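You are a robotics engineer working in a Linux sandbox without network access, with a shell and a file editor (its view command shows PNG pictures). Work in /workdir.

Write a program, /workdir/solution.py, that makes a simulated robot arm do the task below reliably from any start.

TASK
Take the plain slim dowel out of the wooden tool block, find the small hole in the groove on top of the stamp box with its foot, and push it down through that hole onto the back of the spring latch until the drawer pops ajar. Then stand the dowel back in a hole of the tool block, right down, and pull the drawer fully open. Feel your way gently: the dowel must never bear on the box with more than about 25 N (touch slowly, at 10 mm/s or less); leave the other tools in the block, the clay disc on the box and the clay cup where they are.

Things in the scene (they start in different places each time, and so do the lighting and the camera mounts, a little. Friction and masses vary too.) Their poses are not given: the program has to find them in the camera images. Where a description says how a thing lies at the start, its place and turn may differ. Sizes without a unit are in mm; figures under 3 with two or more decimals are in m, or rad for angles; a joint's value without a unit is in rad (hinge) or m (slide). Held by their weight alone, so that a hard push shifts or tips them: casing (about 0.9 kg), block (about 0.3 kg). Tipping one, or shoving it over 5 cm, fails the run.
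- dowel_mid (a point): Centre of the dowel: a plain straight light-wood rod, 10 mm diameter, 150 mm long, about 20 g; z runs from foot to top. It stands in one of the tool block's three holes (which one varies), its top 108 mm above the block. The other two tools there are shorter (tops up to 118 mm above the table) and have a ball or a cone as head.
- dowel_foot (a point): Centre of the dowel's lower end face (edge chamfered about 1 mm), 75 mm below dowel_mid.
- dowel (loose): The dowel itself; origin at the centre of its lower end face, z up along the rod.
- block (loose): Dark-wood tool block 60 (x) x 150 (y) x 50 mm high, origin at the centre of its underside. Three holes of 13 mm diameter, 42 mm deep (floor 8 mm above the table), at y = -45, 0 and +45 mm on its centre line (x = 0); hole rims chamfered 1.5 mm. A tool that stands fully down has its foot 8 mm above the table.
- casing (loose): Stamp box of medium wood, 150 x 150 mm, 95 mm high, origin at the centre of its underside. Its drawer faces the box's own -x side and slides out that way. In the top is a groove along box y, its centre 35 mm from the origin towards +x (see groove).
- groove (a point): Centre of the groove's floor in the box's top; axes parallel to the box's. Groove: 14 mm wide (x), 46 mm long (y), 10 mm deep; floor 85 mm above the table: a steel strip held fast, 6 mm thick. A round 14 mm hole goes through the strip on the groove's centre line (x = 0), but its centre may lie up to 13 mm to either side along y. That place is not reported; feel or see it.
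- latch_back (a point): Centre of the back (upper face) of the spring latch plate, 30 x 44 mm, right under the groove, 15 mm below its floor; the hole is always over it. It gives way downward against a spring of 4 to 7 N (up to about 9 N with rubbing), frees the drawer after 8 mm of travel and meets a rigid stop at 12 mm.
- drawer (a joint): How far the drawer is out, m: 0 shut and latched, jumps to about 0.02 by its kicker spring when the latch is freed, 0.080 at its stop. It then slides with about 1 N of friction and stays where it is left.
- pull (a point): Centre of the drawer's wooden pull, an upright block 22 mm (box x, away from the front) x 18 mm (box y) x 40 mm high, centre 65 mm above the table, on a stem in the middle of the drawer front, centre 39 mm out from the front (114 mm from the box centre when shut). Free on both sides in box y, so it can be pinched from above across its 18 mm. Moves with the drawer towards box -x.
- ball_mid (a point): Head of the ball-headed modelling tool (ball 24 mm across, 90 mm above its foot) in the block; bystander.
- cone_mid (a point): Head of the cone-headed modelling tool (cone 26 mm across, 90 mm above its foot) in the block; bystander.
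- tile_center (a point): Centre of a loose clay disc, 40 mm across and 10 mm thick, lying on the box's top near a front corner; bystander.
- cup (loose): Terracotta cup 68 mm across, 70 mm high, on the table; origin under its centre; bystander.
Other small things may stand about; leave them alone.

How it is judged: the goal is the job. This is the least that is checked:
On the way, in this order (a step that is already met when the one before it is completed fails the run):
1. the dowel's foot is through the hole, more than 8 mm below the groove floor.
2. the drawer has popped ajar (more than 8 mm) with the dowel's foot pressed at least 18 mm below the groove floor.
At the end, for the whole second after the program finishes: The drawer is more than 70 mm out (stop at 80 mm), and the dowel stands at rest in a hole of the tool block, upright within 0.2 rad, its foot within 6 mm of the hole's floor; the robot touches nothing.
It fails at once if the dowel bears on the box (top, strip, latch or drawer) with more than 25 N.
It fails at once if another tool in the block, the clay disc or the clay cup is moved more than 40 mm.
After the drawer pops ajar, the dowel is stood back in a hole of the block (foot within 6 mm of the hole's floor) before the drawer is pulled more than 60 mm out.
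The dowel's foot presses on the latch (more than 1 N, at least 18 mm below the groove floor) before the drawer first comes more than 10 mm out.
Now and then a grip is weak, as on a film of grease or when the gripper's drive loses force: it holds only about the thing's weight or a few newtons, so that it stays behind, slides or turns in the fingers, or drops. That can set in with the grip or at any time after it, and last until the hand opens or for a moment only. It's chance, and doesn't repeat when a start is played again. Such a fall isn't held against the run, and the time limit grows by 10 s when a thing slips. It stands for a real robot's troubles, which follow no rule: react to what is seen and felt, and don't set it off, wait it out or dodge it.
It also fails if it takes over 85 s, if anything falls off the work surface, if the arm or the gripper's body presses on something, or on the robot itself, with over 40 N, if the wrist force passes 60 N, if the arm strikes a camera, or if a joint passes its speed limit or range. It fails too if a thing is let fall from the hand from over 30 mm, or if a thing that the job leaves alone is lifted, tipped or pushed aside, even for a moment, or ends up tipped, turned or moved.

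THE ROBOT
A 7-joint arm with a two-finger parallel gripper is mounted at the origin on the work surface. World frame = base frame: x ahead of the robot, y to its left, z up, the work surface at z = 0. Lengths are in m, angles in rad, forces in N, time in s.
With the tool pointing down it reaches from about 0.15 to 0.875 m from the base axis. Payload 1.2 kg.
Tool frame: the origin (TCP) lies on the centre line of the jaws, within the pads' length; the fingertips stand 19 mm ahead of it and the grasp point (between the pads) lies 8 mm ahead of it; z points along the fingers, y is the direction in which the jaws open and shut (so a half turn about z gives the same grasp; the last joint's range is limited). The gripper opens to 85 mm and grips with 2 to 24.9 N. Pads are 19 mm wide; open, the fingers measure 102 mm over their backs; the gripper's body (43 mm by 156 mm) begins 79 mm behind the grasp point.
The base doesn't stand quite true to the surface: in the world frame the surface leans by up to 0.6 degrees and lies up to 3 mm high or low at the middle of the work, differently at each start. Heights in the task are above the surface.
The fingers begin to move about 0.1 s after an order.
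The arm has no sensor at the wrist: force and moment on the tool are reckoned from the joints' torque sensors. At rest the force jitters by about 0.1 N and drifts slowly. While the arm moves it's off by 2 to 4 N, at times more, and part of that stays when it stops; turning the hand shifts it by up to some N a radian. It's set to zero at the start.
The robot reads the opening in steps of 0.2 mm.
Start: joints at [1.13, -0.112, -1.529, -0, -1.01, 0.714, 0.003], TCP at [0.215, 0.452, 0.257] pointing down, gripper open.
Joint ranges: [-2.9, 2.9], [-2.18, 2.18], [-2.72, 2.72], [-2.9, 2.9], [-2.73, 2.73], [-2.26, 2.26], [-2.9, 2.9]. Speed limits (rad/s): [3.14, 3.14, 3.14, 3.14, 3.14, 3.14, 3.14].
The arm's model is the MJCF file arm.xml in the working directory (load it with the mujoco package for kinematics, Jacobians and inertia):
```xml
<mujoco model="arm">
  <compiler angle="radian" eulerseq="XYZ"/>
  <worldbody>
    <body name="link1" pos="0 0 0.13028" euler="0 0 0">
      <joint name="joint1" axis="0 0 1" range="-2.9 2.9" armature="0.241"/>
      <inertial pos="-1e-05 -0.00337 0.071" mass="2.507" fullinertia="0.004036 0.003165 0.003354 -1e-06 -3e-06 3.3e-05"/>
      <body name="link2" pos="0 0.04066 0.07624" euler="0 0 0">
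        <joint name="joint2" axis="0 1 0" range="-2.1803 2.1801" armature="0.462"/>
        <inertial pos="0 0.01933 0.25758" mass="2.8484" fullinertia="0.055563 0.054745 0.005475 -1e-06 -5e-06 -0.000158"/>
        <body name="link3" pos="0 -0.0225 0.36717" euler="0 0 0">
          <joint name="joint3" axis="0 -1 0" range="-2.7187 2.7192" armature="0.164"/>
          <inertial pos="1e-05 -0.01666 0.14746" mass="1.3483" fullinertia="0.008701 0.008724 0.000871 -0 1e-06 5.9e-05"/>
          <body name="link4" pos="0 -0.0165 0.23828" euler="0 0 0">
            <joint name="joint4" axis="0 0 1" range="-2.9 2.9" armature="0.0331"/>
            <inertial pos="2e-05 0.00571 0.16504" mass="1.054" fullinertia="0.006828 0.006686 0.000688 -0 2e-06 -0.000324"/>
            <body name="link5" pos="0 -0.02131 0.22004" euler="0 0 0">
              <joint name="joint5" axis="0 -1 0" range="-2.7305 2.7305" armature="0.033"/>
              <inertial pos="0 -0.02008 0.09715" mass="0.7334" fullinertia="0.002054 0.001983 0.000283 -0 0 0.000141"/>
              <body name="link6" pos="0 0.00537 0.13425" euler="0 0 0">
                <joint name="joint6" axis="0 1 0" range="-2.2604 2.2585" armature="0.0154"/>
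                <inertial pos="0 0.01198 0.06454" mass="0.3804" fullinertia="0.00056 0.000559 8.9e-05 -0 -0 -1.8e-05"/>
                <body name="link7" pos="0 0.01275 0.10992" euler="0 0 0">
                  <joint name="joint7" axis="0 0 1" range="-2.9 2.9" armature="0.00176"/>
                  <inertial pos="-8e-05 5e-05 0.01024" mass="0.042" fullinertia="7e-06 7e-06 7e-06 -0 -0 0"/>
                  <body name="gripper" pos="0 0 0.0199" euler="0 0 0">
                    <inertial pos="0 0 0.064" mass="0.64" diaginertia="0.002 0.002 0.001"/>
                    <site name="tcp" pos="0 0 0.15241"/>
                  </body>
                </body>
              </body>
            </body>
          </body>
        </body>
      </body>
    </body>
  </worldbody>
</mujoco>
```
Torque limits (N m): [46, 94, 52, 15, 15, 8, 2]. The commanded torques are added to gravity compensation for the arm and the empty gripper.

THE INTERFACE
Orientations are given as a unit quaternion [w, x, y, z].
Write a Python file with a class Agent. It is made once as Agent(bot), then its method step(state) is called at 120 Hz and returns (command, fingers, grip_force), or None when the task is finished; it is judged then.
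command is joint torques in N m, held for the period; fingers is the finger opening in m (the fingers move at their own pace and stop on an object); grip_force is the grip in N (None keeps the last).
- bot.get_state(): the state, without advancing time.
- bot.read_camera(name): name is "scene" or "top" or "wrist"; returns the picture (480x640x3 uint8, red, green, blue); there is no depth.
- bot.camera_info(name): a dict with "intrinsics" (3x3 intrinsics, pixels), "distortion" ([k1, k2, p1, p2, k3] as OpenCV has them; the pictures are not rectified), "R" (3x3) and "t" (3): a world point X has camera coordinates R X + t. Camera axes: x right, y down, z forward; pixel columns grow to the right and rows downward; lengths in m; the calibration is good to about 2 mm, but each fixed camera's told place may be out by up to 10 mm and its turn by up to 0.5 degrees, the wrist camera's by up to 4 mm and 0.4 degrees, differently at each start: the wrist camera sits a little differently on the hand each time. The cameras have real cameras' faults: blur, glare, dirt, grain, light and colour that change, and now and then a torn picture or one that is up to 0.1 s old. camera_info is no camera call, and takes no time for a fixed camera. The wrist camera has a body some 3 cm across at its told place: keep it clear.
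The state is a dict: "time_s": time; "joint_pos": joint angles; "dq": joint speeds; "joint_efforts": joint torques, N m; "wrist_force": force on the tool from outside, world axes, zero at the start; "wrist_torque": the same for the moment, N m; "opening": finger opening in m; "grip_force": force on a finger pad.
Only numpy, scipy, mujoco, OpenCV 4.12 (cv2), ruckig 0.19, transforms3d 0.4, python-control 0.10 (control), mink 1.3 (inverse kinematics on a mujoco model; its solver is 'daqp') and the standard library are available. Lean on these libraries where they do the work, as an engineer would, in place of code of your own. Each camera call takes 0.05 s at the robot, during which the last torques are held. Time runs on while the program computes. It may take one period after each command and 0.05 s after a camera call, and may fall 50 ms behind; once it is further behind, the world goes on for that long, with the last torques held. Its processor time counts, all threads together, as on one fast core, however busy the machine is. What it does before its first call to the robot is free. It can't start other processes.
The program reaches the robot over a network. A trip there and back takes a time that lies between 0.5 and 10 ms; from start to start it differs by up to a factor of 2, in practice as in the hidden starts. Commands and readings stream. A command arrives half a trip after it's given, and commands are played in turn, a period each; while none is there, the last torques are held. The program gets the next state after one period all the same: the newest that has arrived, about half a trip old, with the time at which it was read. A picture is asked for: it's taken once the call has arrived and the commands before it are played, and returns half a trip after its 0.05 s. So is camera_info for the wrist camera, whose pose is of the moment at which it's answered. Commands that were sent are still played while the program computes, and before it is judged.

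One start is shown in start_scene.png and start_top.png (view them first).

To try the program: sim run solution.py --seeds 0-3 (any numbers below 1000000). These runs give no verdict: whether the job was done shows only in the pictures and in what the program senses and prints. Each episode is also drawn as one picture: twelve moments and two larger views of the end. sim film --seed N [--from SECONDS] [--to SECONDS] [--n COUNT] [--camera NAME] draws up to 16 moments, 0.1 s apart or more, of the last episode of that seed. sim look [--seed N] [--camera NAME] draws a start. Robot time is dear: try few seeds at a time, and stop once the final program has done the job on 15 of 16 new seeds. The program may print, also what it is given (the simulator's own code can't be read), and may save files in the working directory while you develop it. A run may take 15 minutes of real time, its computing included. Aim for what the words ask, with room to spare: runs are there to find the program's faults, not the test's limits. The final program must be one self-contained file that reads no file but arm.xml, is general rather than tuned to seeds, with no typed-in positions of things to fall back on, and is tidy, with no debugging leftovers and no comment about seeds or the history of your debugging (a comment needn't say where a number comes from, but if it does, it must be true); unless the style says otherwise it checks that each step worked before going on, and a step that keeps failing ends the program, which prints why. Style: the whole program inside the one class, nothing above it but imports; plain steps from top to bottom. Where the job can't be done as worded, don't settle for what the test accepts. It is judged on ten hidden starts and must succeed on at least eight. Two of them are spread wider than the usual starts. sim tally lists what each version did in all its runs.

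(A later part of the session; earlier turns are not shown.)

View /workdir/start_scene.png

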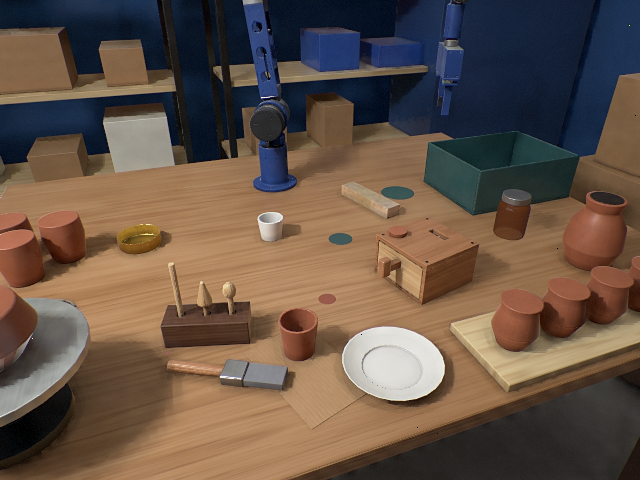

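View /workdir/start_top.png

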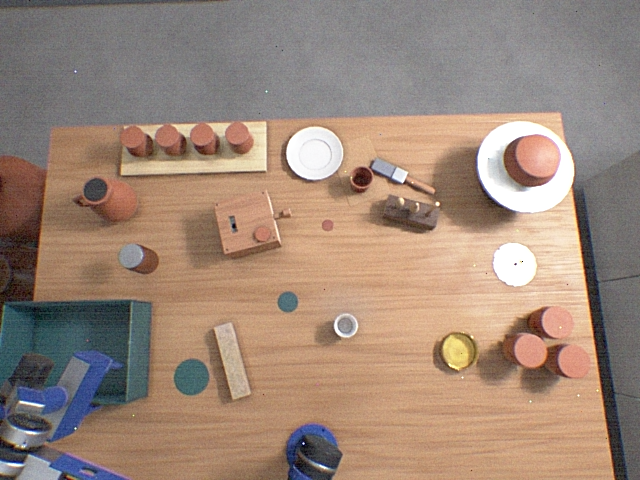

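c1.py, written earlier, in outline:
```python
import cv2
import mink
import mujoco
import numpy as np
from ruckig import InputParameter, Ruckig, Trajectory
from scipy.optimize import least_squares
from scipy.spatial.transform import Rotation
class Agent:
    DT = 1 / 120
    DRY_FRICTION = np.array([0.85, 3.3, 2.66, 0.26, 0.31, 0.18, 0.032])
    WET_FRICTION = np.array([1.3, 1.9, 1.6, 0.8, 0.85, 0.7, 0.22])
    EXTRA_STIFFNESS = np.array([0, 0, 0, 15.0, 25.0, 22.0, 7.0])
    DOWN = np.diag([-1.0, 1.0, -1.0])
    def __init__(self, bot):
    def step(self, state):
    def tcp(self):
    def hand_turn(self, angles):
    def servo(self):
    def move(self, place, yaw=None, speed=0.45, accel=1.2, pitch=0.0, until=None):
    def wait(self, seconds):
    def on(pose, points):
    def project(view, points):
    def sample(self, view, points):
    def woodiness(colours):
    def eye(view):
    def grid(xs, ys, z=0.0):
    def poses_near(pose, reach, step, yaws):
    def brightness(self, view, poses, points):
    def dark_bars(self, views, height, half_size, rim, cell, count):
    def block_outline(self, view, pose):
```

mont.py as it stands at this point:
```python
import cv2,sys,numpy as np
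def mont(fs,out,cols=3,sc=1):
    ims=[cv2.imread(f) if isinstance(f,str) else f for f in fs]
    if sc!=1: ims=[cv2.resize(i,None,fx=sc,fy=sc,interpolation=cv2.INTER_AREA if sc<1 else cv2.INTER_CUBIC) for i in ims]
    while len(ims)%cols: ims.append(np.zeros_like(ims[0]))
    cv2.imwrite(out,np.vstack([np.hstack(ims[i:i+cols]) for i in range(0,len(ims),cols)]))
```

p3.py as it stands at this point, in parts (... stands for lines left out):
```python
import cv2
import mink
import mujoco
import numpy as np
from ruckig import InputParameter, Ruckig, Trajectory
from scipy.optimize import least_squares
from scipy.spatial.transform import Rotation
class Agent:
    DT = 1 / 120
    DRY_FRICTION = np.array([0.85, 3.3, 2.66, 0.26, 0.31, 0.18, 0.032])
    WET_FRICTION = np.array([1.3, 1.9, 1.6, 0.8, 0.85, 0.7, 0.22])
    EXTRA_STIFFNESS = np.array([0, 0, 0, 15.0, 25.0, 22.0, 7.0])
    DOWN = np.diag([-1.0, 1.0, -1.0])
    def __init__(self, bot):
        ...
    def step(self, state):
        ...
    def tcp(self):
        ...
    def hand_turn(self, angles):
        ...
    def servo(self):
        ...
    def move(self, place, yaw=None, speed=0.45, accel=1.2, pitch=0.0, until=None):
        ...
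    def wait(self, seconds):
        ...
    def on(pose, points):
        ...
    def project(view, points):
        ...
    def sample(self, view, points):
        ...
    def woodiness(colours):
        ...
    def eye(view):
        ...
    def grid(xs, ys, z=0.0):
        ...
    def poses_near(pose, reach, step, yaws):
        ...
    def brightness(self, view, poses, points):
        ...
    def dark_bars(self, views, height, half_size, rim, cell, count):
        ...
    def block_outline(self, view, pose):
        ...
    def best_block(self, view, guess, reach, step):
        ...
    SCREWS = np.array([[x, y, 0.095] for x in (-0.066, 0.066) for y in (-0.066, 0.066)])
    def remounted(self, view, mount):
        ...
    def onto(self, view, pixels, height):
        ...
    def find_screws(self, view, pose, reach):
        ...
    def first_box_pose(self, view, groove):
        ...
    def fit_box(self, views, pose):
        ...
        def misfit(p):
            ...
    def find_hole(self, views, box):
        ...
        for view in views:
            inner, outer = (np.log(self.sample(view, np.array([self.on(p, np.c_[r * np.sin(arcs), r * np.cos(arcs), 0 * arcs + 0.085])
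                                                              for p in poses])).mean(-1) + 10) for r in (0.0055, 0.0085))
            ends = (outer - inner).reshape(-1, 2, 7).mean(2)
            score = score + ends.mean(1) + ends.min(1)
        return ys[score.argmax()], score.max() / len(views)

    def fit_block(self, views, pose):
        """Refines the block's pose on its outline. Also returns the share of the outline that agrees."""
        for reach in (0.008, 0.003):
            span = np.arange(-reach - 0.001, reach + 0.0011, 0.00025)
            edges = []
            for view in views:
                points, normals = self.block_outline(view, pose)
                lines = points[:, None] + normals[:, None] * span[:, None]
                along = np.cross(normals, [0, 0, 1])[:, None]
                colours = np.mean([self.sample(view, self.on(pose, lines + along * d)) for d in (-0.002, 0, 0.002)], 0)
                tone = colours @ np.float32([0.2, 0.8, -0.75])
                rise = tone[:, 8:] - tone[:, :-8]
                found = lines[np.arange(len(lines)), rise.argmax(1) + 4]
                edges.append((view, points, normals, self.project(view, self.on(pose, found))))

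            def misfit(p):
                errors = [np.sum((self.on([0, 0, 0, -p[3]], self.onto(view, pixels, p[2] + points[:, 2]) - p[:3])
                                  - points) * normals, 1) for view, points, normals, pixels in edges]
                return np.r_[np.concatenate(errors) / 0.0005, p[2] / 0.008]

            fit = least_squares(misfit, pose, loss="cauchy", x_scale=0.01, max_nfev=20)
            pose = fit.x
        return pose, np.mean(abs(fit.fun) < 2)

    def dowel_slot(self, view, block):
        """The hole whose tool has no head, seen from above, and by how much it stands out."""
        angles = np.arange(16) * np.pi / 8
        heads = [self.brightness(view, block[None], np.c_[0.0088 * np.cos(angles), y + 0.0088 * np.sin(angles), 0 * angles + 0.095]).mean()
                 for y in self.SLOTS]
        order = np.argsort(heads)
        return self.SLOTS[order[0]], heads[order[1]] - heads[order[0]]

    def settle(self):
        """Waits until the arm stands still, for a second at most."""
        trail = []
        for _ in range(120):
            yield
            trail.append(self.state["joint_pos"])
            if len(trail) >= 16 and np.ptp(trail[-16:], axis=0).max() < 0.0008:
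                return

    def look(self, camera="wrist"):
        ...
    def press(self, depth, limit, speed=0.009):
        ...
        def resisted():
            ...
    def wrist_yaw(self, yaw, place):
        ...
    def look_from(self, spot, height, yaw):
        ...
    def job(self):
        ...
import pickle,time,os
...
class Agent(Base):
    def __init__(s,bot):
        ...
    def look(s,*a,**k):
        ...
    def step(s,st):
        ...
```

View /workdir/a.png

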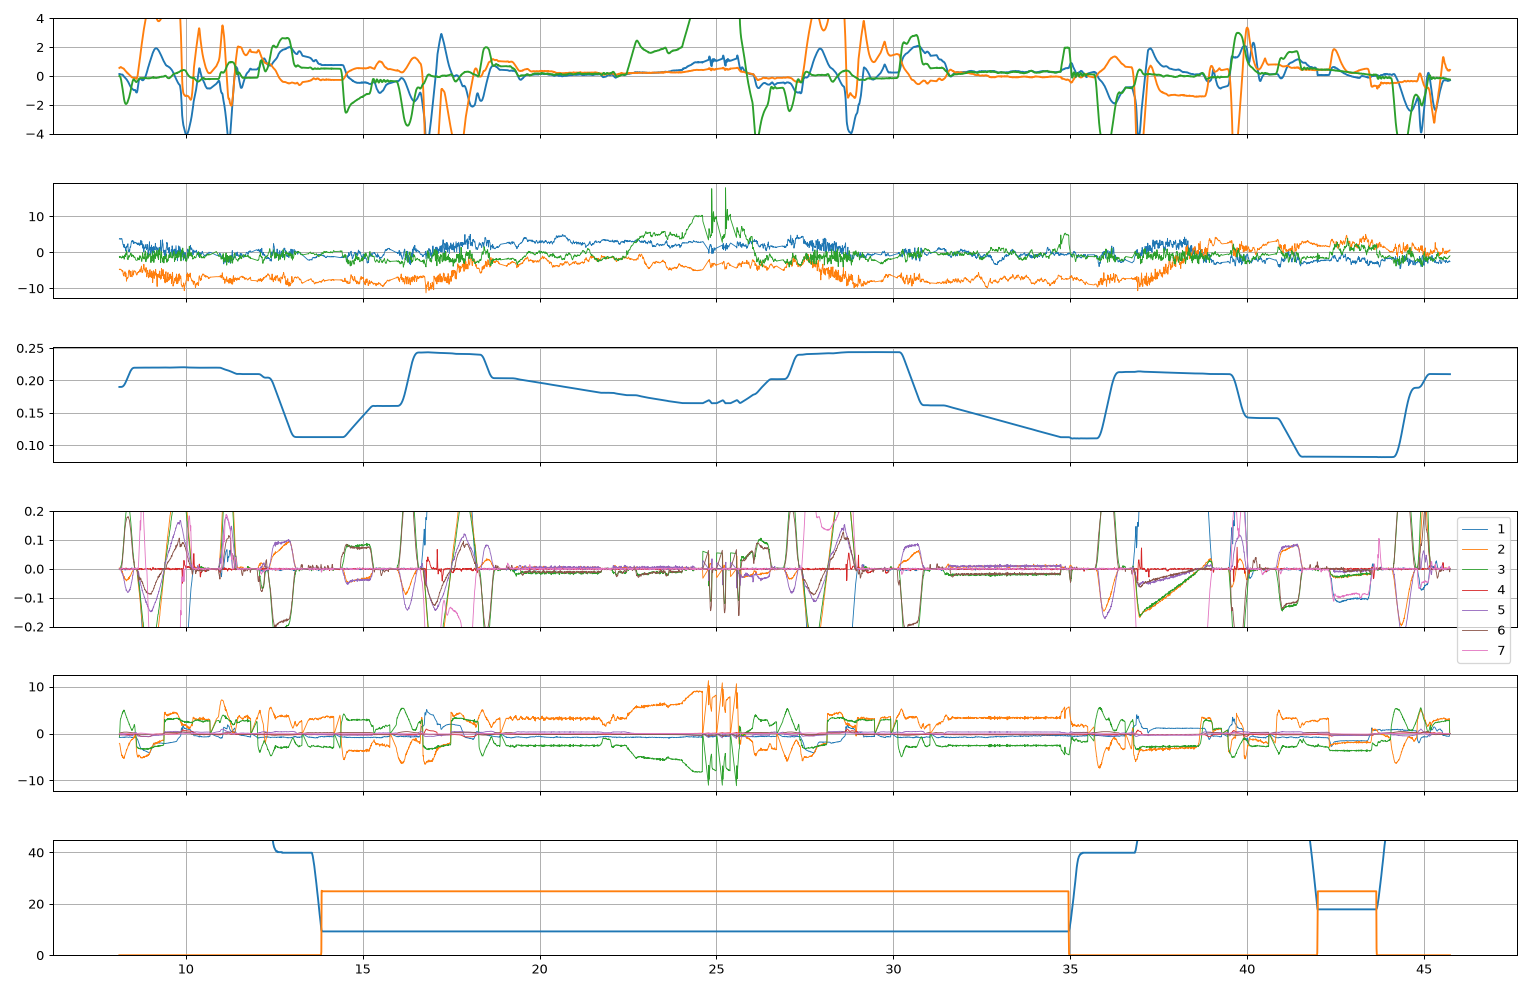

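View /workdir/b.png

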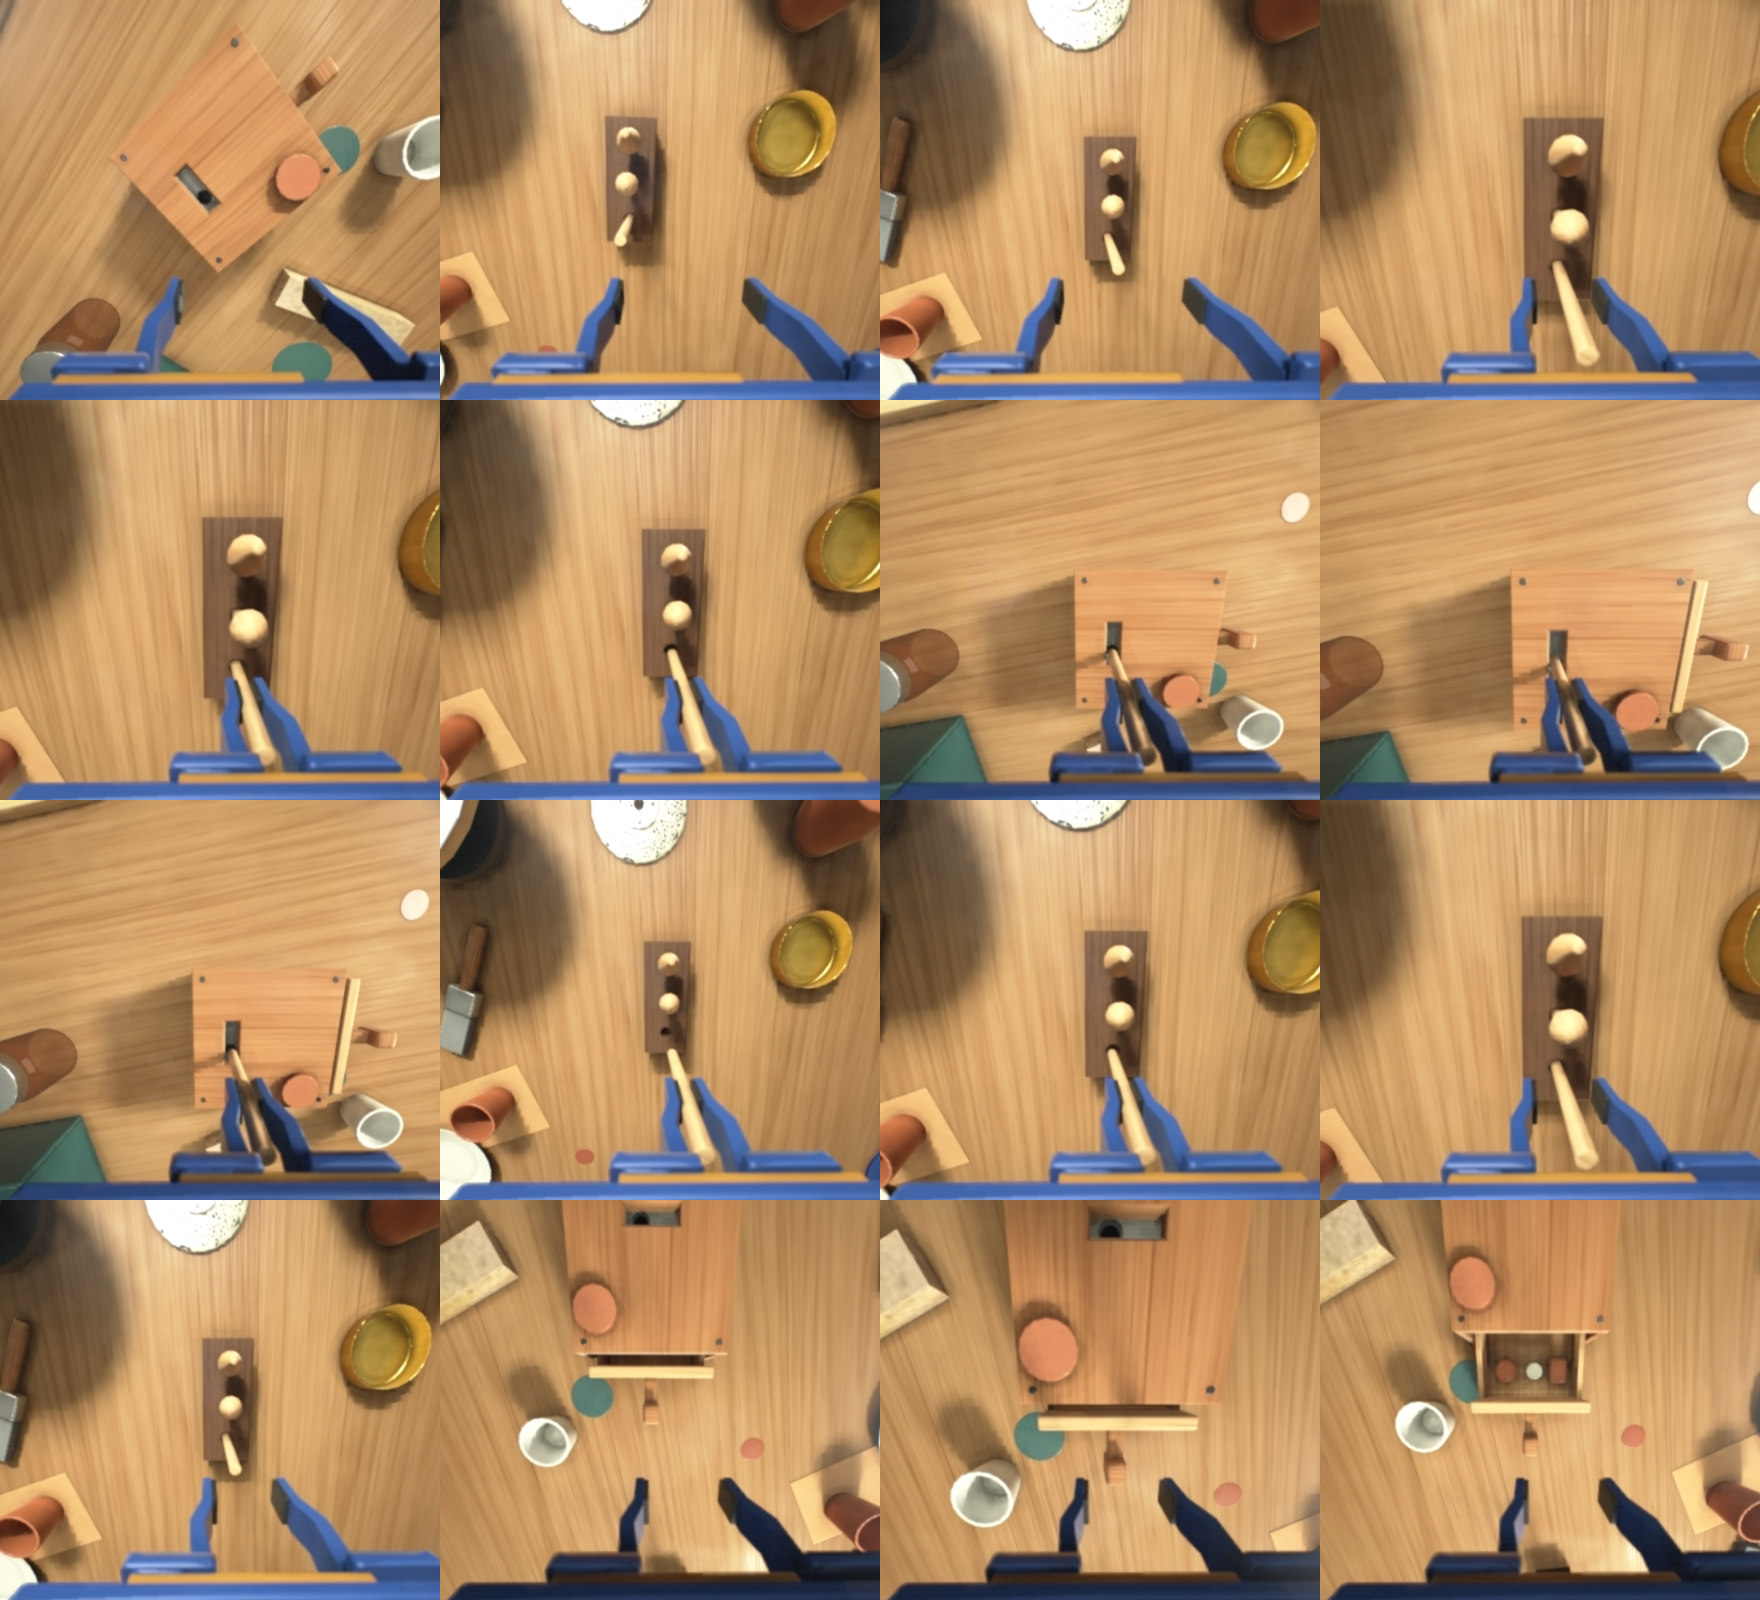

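```bash
cd /workdir; cat ctl.txt vis.txt vis2.txt > c1.py; cat > t3.py <<'E'
from c1 import *
import pickle
from mont import *
np.set_printoptions(precision=4,suppress=True,linewidth=200)
a=Agent.__new__(Agent);o=[];o2=[]
for f in ['d/r_55325.pkl','d/r_55344.pkl']:
    log,V,N=pickle.load(open(f,'rb')); V=[dict(v,picture=v['picture'].astype('f4')) for v in V]; b=N['blk']; print([round(v['moved']*1e3,1) for v in V])
    for i in (5,6,7,13):
        v=V[i]; print(i,a.fit_block([v],b))
        im=a.sample(v,a.on(b,a.grid(np.arange(-150,150)*.0003,np.arange(-300,300)*.0003,.05)))[...,::-1]; im=(im*(220/np.percentile(im,98))).clip(0,255).astype('u1').copy()
        for x in range(50,551,25): cv2.circle(im,(x,50),1,(0,255,0));cv2.circle(im,(x,250),1,(0,255,0))
        for y in range(50,251,25): cv2.circle(im,(50,y),1,(0,255,0));cv2.circle(im,(550,y),1,(0,255,0))
        o.append(im)
    for i in (10,12,-3,-1):
        im=a.sample(V[i],a.on(N['box'],a.grid(np.arange(-200,200)*.0004,np.arange(-550,-100)*.0004,.085)[...,[1,0,2]]))[...,::-1]; im=(im*(220/np.percentile(im,98))).clip(0,255).astype('u1').copy()
        for x in range(0,450,25): cv2.circle(im,(x,200),1,(0,255,0))
        o2.append(im)
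mont(o,'a.png',2);mont(o2,'b.png',4)
E
python t3.py
```

View /workdir/a.png

View /workdir/b.png

```text
[np.float64(0.1), np.float64(0.0), np.float64(0.0), np.float64(0.7), np.float64(0.1), np.float64(0.6), np.float64(0.1), np.float64(0.1), np.float64(0.0), np.float64(0.2), np.float64(0.0), np.float64(4.4), np.float64(0.1), np.float64(0.1), np.float64(0.1), np.float64(0.1), np.float64(0.1), np.float64(0.1), np.float64(0.0), np.float64(0.6)]
5 (array([ 0.4616, -0.3535,  0.0022, -0.0369]), np.float64(0.7272727272727273))
6 (array([ 0.4614, -0.3524,  0.0128, -0.0344]), np.float64(0.6060606060606061))
7 (array([ 0.4609, -0.3539,  0.0021, -0.0402]), np.float64(0.8181818181818182))
13 (array([ 0.4617, -0.3529,  0.0096, -0.0339]), np.float64(0.7878787878787878))
[np.float64(0.1), np.float64(0.1), np.float64(0.1), np.float64(0.2), np.float64(0.1), np.float64(0.0), np.float64(0.1), np.float64(0.1), np.float64(0.0), np.float64(0.2), np.float64(0.1), np.float64(3.7), np.float64(0.1), np.float64(0.0), np.float64(0.0), np.float64(0.1), np.float64(0.0), np.float64(0.3), np.float64(0.3), np.float64(0.1)]
5 (array([ 0.4296, -0.1728,  0.0005,  0.0461]), np.float64(0.7272727272727273))
6 (array([ 0.4288, -0.173 ,  0.0008,  0.0418]), np.float64(0.8787878787878788))
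7 (array([ 0.4292, -0.1731,  0.0039,  0.0414]), np.float64(0.696969696969697))
13 (array([ 0.4294, -0.1724,  0.0003,  0.0449]), np.float64(0.7272727272727273))
```

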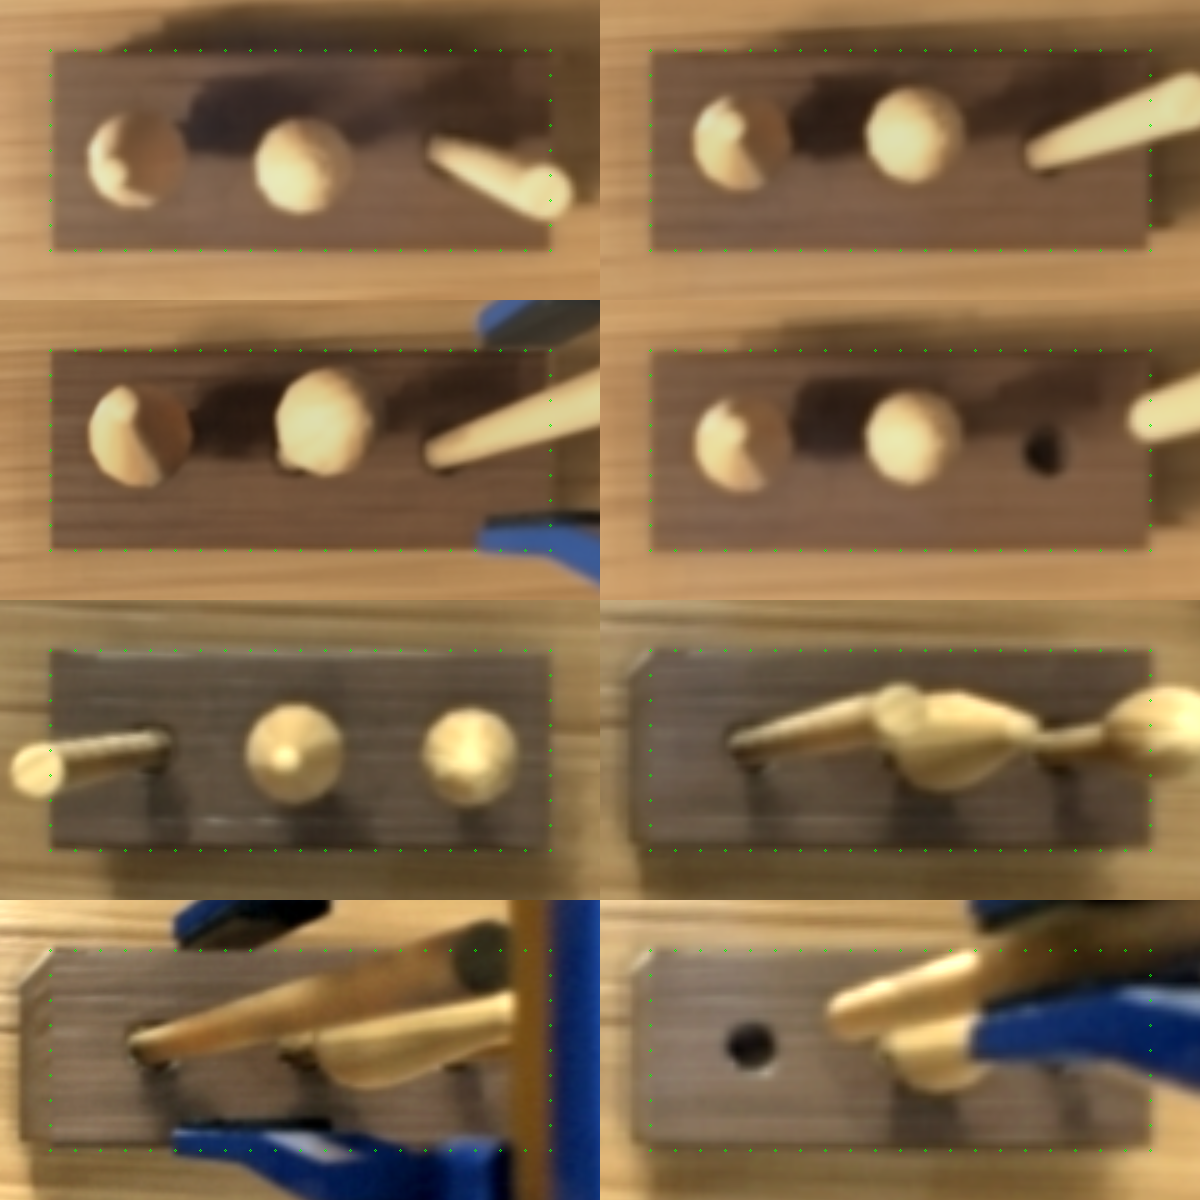

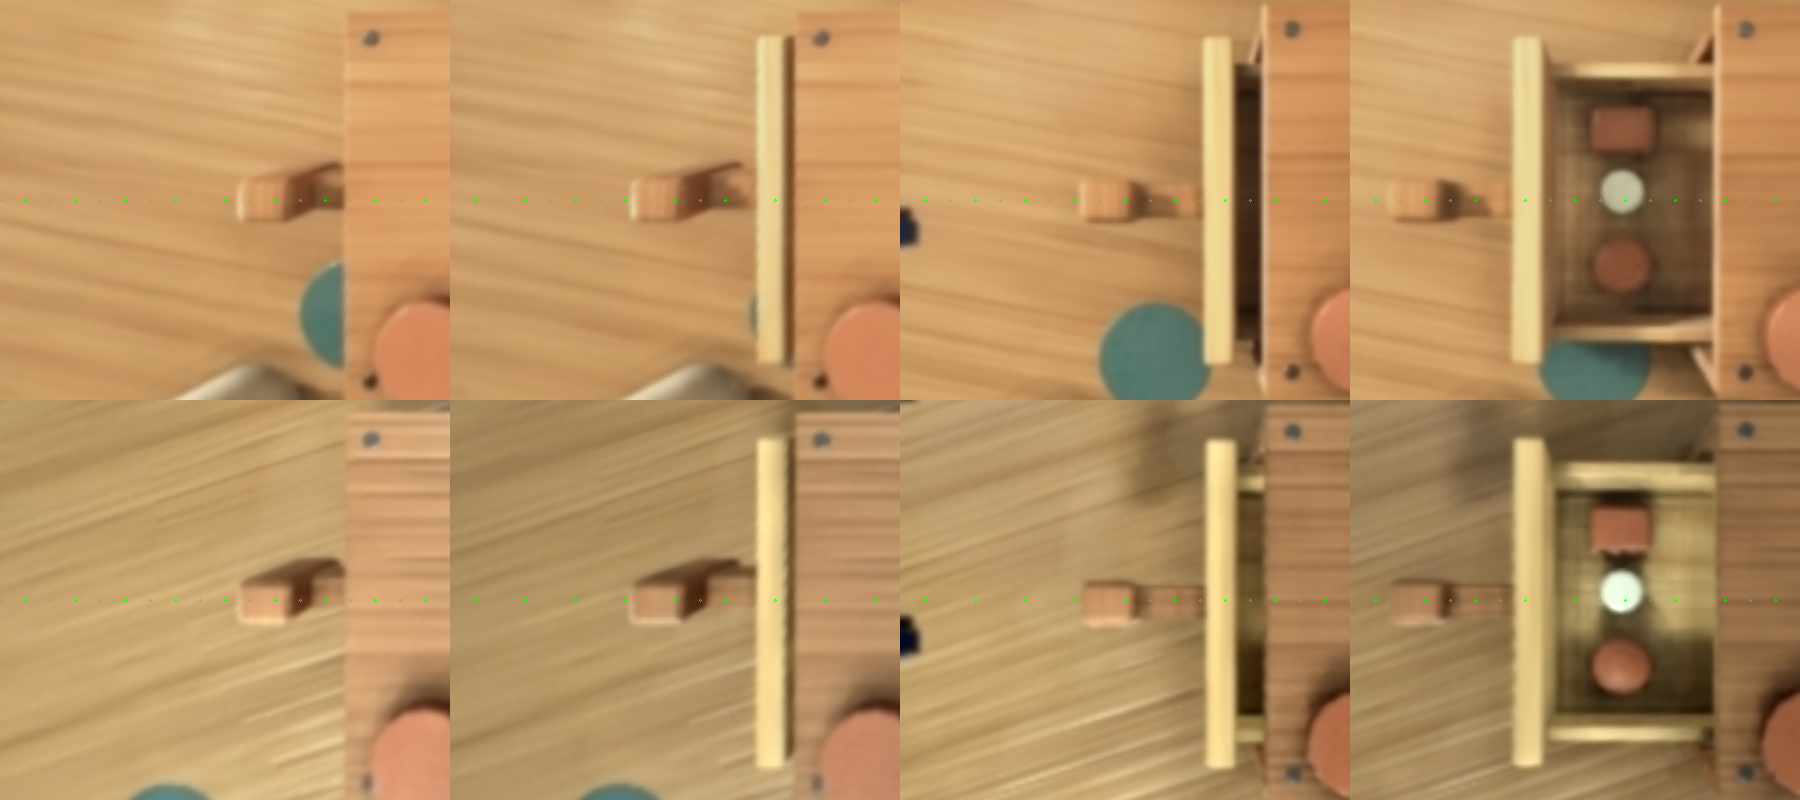

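```bash
cd /workdir; python - <<'E'
s=open('vis2.txt').read()
i=s.index('    def fit_block(');j=s.index('    def settle(')
s=s[:i]+'''    def fit_block(self, views, pose, height_doubt=0.005):
        """Refines the block's pose on the edges of its top. Also returns the share of edge points that agree."""
        height = pose[2]
        for reach in (0.006, 0.0025):
            span = np.arange(-reach - 0.001, reach + 0.0011, 0.00025)
            edges = []
            for view in views:
                points, normals = self.block_outline(view, pose)
                points, normals = points[points[:, 2] > 0], normals[points[:, 2] > 0]
                lines = points[:, None] + normals[:, None] * span[:, None]
                along = np.cross(normals, [0, 0, 1])[:, None]
                colours = np.mean([self.sample(view, self.on(pose, lines + along * d)) for d in (-0.002, 0, 0.002)], 0)
                tone = np.exp(self.woodiness(colours) / 2)
                rise = tone[:, 8:] - tone[:, :-8]
                found = lines[np.arange(len(lines)), rise.argmax(1) + 4]
                trust = np.clip(rise.max(1) / np.percentile(rise.max(1), 70), 0.05, 1)
                edges.append((view, points, normals, self.project(view, self.on(pose, found)), trust))

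            def gaps(p):
                return np.concatenate([np.sum((self.on([0, 0, 0, -p[3]], self.onto(view, pixels, p[2] + 0.050) - p[:3])
                                               - points) * normals, 1) - p[4] for view, points, normals, pixels, _ in edges])

            weights = np.concatenate([edge[-1] for edge in edges]) / 0.0005
            fit = least_squares(lambda p: np.r_[gaps(p) * weights, (p[2] - height) / height_doubt, p[4] / 0.0003],
                                np.r_[pose, 0], loss="cauchy", x_scale=0.001, max_nfev=20)
            pose = fit.x[:4]
        self.dbg=fit.x[4]
        return pose, np.mean(abs(gaps(fit.x)) < 0.001)

    def dowel_slot(self, views, block):
        """The hole whose tool has no head, seen from above, and by how much it stands out."""
        angles = np.arange(16) * np.pi / 8
        ring = np.c_[0.0088 * np.cos(angles), 0.0088 * np.sin(angles), 0 * angles + 0.095]
        heads = [np.mean([np.percentile(self.brightness(view, block[None], ring + [0, y, 0]), 30) for view in views])
                 for y in self.SLOTS]
        order = np.argsort(heads)
        return self.SLOTS[order[0]], heads[order[1]] - heads[order[0]]

    def drawer_out(self, view, box):
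        """How far out the drawer's front shows as a light bar, and the bar's contrast."""
        travels = np.arange(0.012, 0.088, 0.0005)
        poses = np.c_[self.on(box, np.outer(travels, [-1, 0, 0])), 0 * travels + box[3]]
        ys = np.r_[-0.050:-0.019:0.006, 0.020:0.051:0.006]
        c, s = np.cos(box[3]), np.sin(box[3])

        def level(points):
            world = poses[:, None, :3] + self.on([0, 0, 0, box[3]], points)
            return np.log(self.sample(view, world)[..., 1:].mean(-1) + 15)

        def step(light, dark):
            return np.median(np.tanh((level(light) - level(dark)) / 0.25), 1)

        outer = step([[-0.0732, y, 0.085] for y in ys], [[-0.0772, y, 0.085] for y in ys])
        inner = step([[-0.0652, y, 0.085] for y in ys], [[-0.0605, y, 0.085] for y in ys])
        ends = [step([[x, side * 0.062, 0.085] for x in (-0.072, -0.069, -0.066)],
                     [[x, side * 0.069, 0.085] for x in (-0.072, -0.069, -0.066)]) for side in (-1, 1)]
        score = (outer + inner + np.minimum(outer, inner) + np.mean(ends, 0)) / 4
        return travels[score.argmax()], score.max()

    def dowel_scores(self, view, edges, holds):
        """How well the picture's edges outline the dowel for each hold (x, y, reach, lean) in the hand."""
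        x, y, reach, lean = holds.T.astype(np.float32)
        axis = np.c_[np.sin(lean), 0 * lean, np.cos(lean)]
        foot = np.c_[x, y, 0 * x + 0.008] + axis * reach[:, None]
        hand = dict(view, R=view["R"] @ view["hand"], t=view["R"] @ view["tcp"] + view["t"])
        side = np.cross(axis, foot - self.eye(hand))
        side /= np.linalg.norm(side, axis=1, keepdims=True)
        away = np.cross(side, axis)
        tip, top = self.project(hand, foot), self.project(hand, foot - 0.150 * axis)
        along = np.arctan2(*(top - tip).T[::-1])[:, None]

        def strength(points, normal):
            pixels = self.project(hand, points).astype(np.float32)
            found = cv2.remap(edges, pixels, None, cv2.INTER_LINEAR)
            return found[..., 0] * np.cos(2 * normal) + found[..., 1] * np.sin(2 * normal)

        stations = foot[:, None] - axis[:, None] * np.linspace(0.003, 0.147, 16)[:, None]
        flanks = sum(strength(stations + sign * 0.005 * side[:, None], along + np.pi / 2).mean(1) for sign in (-1, 1))
        arc = np.linspace(-0.9, 0.9, 5)
        rim = 0.0046 * (away[:, None] * np.cos(arc)[:, None] + side[:, None] * np.sin(arc)[:, None])
        ends = [strength(foot[:, None] - rim, along + self.SG*arc).mean(1),
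                strength((foot - 0.150 * axis)[:, None] + rim, along + self.SG*arc).mean(1)]
        return flanks / 2 + 0.25 * ends[0] + 0.15 * ends[1]
    SG=1

    def find_hold(self, view, expected):
        """How the dowel sits in the hand: (x, y) between the pads, reach to its foot, lean about the jaws' axis."""
        tone = np.log(view["picture"] + 15)
        gx, gy = cv2.Sobel(tone, -1, 1, 0) / 8, cv2.Sobel(tone, -1, 0, 1) / 8
        edges = np.dstack([np.sum(gx * gx - gy * gy, -1), np.sum(2 * gx * gy, -1)])
        size = np.linalg.norm(edges, axis=-1, keepdims=True) + 1e-9
        edges *= np.tanh(np.sqrt(size) / 0.12) / size

        def best(xs, ys, reaches, leans):
            holds = np.stack(np.meshgrid(xs, ys, reaches, leans), -1).reshape(-1, 4)
            change = (holds - expected) / [0.004, 0.001, 0.006, 0.04]
            scores = self.dowel_scores(view, edges, holds) - 0.03 * np.log1p(change ** 2).sum(1)
            return holds[scores.argmax()], scores.max()

        steps = np.arange(-4, 5)
        near = best(expected[0] + steps * 0.001, 0.0, expected[2] + steps * 0.0015, expected[3] + steps * 0.012)
        far = best(steps * 0.002, 0.0, np.arange(0.060, 0.156, 0.004), expected[3] + np.arange(-14, 15) * 0.025)
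        results = [best(hold[0] + steps * 0.0005, steps[1:-1] * 0.0004, hold[2] + steps * 0.0008, hold[3] + steps * 0.005)
                   for hold, _ in (near, far)]
        return max(results, key=lambda result: result[1])

'''+s[j:]
open('vis2.txt','w').write(s)
E
cat ctl.txt vis.txt vis2.txt > c1.py; cat > t3.py <<'E'
from c1 import *
import pickle,time
from mont import *
np.set_printoptions(precision=4,suppress=True,linewidth=200); cv2.setNumThreads(1)
a=Agent.__new__(Agent);o=[];o2=[]
def draw(v,h):
    ax=np.array([np.sin(h[3]),0,np.cos(h[3])]); ft=np.r_[h[:2],.008]+ax*h[2]; an=np.arange(24)*np.pi/12; e1=np.cross([0,1,0],ax)
    c=.005*(np.outer(np.cos(an),e1)+np.outer(np.sin(an),[0,1,0])); P=np.vstack([ft+c,ft-.15*ax+c])@v['hand'].T+v['tcp']; u=(a.project(v,P)-[310,220]+.5)*3
    im=v['picture'][220:390,310:420,::-1]; im=cv2.resize((im*(230/np.percentile(im,99))).clip(0,255).astype('u1'),None,fx=3,fy=3,interpolation=cv2.INTER_CUBIC)
    cv2.polylines(im,[cv2.convexHull(u.astype('i4'))],True,(0,255,0),1); return im
if __name__=='__main__':
  for f in ['d/r_55325.pkl','d/r_55344.pkl']:
    log,V,N=pickle.load(open(f,'rb')); V=[dict(v,picture=v['picture'].astype('f4')) for v in V]; b=N['blk']
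    for i in ([5],[6],[7],[13],[5,6],[5,7]): print(i,a.fit_block([V[k] for k in i],b),a.dbg)
    print([np.round(a.drawer_out(V[i],N['box']),4) for i in (2,3,4,10,12,-3,-2,-1)])
    for i in (8,9,10,12,13,14):
        t=time.time(); h,s=a.find_hold(V[i],np.array([0,0,.092,0])); a.SG=-1; h2,s2=a.find_hold(V[i],np.array([0,0,.092,0])); a.SG=1;  print(i,h,s,h2,s2,(time.time()-t)/2); o.append(draw(V[i],h))
  mont(o,'a.png',6)
E
python t3.py
```

View /workdir/a.png

```text
[5] (array([ 0.4614, -0.3534,  0.0009, -0.0387]), np.float64(0.71875)) 0.0004036084102849491
[6] (array([ 0.4623, -0.3529,  0.0167, -0.0358]), np.float64(0.8125)) -0.0011363684574973117
[7] (array([ 0.4608, -0.3537,  0.0016, -0.0419]), np.float64(0.8125)) 0.00032116021588627513
[13] (array([ 0.4613, -0.3538,  0.0016, -0.0332]), np.float64(0.71875)) 0.00019036923768740323
[5, 6] (array([ 0.4611, -0.3536,  0.0025, -0.0376]), np.float64(0.734375)) 0.0002544959698493073
[5, 7] (array([ 0.4611, -0.3534,  0.0028, -0.0413]), np.float64(0.71875)) 0.00016740704273590683
[array([0.074, 0.115]), array([0.0705, 0.0873]), array([0.0735, 0.1046]), array([0.044 , 0.0863]), array([0.0225, 0.8869]), array([0.0235, 0.9502]), array([0.0235, 0.9372]), array([0.08  , 0.9094])]
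8 [ 0.002  -0.0012  0.0872  0.08  ] 0.8877356698340573 [ 0.     -0.0004  0.0896  0.035 ] 0.7747159461504839 0.07291626930236816
9 [-0.0005 -0.0004  0.0936  0.014 ] 1.238730129745332 [-0.002  -0.0004  0.0906 -0.01  ] 0.9316631302621812 0.07196390628814697
10 [-0.002  -0.0008  0.0922  0.014 ] 1.0292913956646366 [-0.003  -0.0004  0.0984  0.04  ] 0.7381111309943519 0.07284665107727051
12 [-0.003  -0.0004  0.0906  0.024 ] 1.0787964072470189 [-0.0035  0.      0.0957  0.017 ] 0.7098999855792949 0.07426333427429199
13 [-0.0005 -0.0004  0.0943  0.007 ] 1.2063671415628452 [-0.0015 -0.0004  0.1024  0.005 ] 0.8651115188833076 0.07257735729217529
14 [-0.001  -0.0004  0.0936  0.014 ] 1.2433357723833298 [-0.002   0.0004  0.1     0.03  ] 0.9126500336521302 0.07294821739196777
[5] (array([ 0.4298, -0.1725,  0.0065,  0.0418]), np.float64(0.90625)) -0.0014680462211178345
[6] (array([ 0.4289, -0.1734,  0.0013,  0.0381]), np.float64(0.7916666666666666)) 4.273254348349312e-06
[7] (array([ 0.4281, -0.1708,  0.0007,  0.0439]), np.float64(0.75)) -7.125656438551151e-06
[13] (array([ 0.4291, -0.1743,  0.0028,  0.0452]), np.float64(0.625)) 5.309774463823735e-05
[5, 6] (array([ 0.4289, -0.1729,  0.0005,  0.0427]), np.float64(0.7321428571428571)) 3.492818076533008e-05
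[5, 7] (array([ 0.4298, -0.1725,  0.0068,  0.041 ]), np.float64(0.8035714285714286)) -0.0014442486426897649
[array([0.0645, 0.1185]), array([0.086 , 0.0821]), array([0.0755, 0.0861]), array([0.0335, 0.0742]), array([0.0225, 0.9008]), array([0.0225, 0.9724]), array([0.0235, 0.8044]), array([0.079 , 0.9064])]
8 [ 0.0055 -0.0004  0.0912  0.105 ] 0.6950434966198886 [0.002  0.0004 0.092  0.15  ] 0.61656087172194 0.0744173526763916
9 [-0.003  0.     0.098  0.   ] 0.9112596547529526 [-0.0025  0.      0.0952  0.035 ] 0.8111101707064863 0.07621657848358154
10 [ 0.001  -0.0004  0.092   0.    ] 0.8974143362503929 [ 0.002  -0.0004  0.0912  0.02  ] 0.729036562953858 0.07453656196594238
12 [ 0.001  -0.0004  0.092   0.    ] 0.883998895962776 [ 0.0025 -0.0004  0.0914  0.026 ] 0.7312123465045048 0.07632672786712646
13 [ 0.0015 -0.0008  0.0936 -0.015 ] 0.9696465046053007 [ 0.     -0.0004  0.0904 -0.01  ] 0.8132980648971208 0.07607042789459229
14 [ 0.001  -0.0008  0.0937 -0.034 ] 0.9787852377277826 [-0.0015 -0.0004  0.096   0.04  ] 0.902404911318698 0.07412147521972656
```

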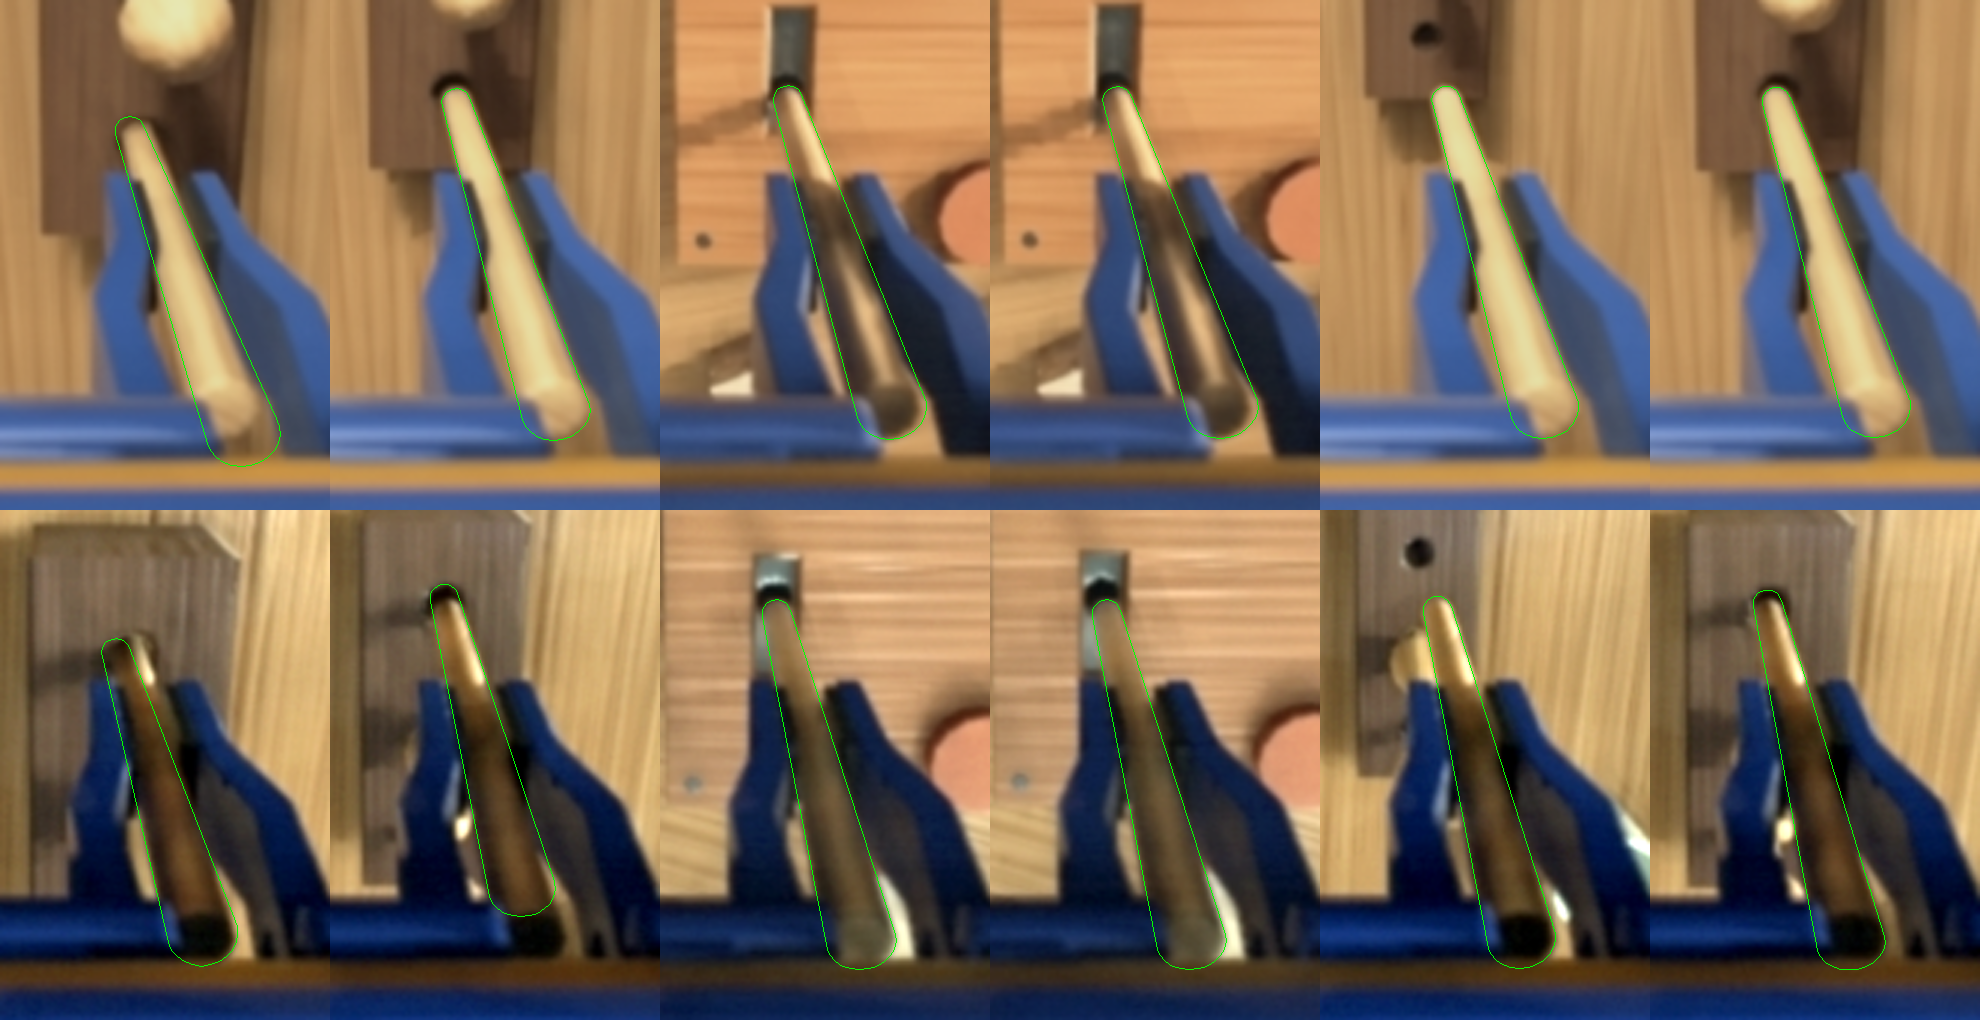

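```bash
cd /workdir; cat > t4.py <<'E'
from c1 import *
import pickle,sys
np.set_printoptions(precision=4,suppress=True,linewidth=200)
a=Agent.__new__(Agent)
for f in sys.argv[1:]:
    log,V,N=pickle.load(open(f,'rb')); V=[dict(v,picture=v['picture'].astype('f4')) for v in V]; b=N['box']
    vs=[V[i] for i in (2,3,4,10,12,-3,-2)]; M=[a.find_screws(v,b,.005) for v in vs]
    def mis(p):
        S=a.SCREWS*[p[11],p[11],1]; S=a.on(p[:4],S+np.outer(S[:,:2]@p[4:6],[0,0,1]))
        return np.concatenate([(a.project(a.remounted(v,p[6:11]),S[s])-u).ravel()/.3 for v,(s,u) in zip(vs,M)]+[p[4:11]/.006])
    r=least_squares(mis,np.r_[b,np.zeros(7),1],loss='cauchy',x_scale=.01); print(b,N['mount'],'\n',r.x,r.x[11]*66,np.median(abs(r.fun))*.3,[len(m[0]) for m in M])
    A=lambda k:np.array([l[k] for l in log]); dq=A('dq');tau=A('tau');t=A('time_s')
    k=(t>31.5)&(t<34.5); print('fric',np.median(tau[k],0),np.median(dq[k],0))
    k=(t>19)&(t<25.2); z=A('p')[k,2]-.1-b[2]; F=A('wrist_force')[k,2]; print([(round(z[i]*1e3,1).item(),round(F[i:i+10].mean(),1).item()) for i in range(250,len(z),15)])
E
python t4.py d/r_55325.pkl d/r_55344.pkl
```

```text
[0.5035 0.1668 0.0018 1.3914] [-0.0006  0.0015  0.002  -0.0007  0.0003] 
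 [ 0.5036  0.1671  0.0055  1.3897  0.0092  0.0003 -0.0005  0.0019  0.0035 -0.0012  0.0019  0.9843] 64.96081825333827 0.09565457900333374 [4, 4, 4, 4, 4, 2, 2]
fric [-0.6667  3.3444 -2.5584 -0.2533  0.3355 -0.1905 -0.0386] [-0.0003  0.009  -0.02    0.0001  0.0097 -0.0171 -0.0001]
[(84.5, -0.2), (83.4, 0.0), (82.3, 0.1), (81.1, -1.5), (80.0, -2.3), (79.1, -1.7), (79.2, -1.4), (79.2, -1.2), (78.3, -1.9), (77.1, -1.8), (76.1, -1.0), (75.5, 1.0), (75.4, 2.7), (75.1, 3.8), (73.5, 4.5), (72.1, 5.4), (70.8, 4.7), (69.8, 4.9), (68.8, 5.2), (67.8, 5.2), (66.3, 5.1), (65.4, 4.8), (64.3, 4.2), (63.4, 4.3), (63.2, 6.4), (63.2, 8.4), (63.1, 10.1), (63.1, 10.1), (67.6, 6.4), (63.1, 9.6), (67.3, 3.9)]
[ 0.4781  0.317  -0.0023  1.8878] [-0.0002 -0.0024  0.0006 -0.0013  0.0006] 
 [ 0.4779  0.3174  0.0012  1.8827  0.0021  0.0052  0.0002 -0.0024  0.0006 -0.0031  0.0047  0.9839] 64.93595610825828 0.11247884934709874 [4, 4, 4, 4, 4, 2, 2]
fric [ 0.7717  2.9822 -2.5845 -0.2415  0.3266 -0.1909 -0.0356] [ 0.0001  0.0093 -0.021  -0.      0.0114 -0.0173 -0.    ]
[(84.5, -0.6), (83.4, -0.8), (82.3, -0.0), (81.2, 0.5), (80.1, 0.6), (79.1, 0.3), (79.1, 0.5), (79.2, -0.2), (78.4, -0.1), (77.2, 0.3), (76.1, 0.6), (75.0, 0.8), (73.9, 0.9), (72.8, 1.5), (72.6, 4.2), (72.5, 5.9), (71.4, 6.1), (70.0, 5.9), (68.8, 6.0), (67.6, 6.3), (66.6, 6.0), (65.6, 5.9), (64.5, 5.0), (63.1, 4.8), (62.2, 5.3), (61.2, 6.3), (60.4, 6.7), (60.4, 6.7), (64.1, 6.0), (61.0, 6.4), (60.4, 6.4)]
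```

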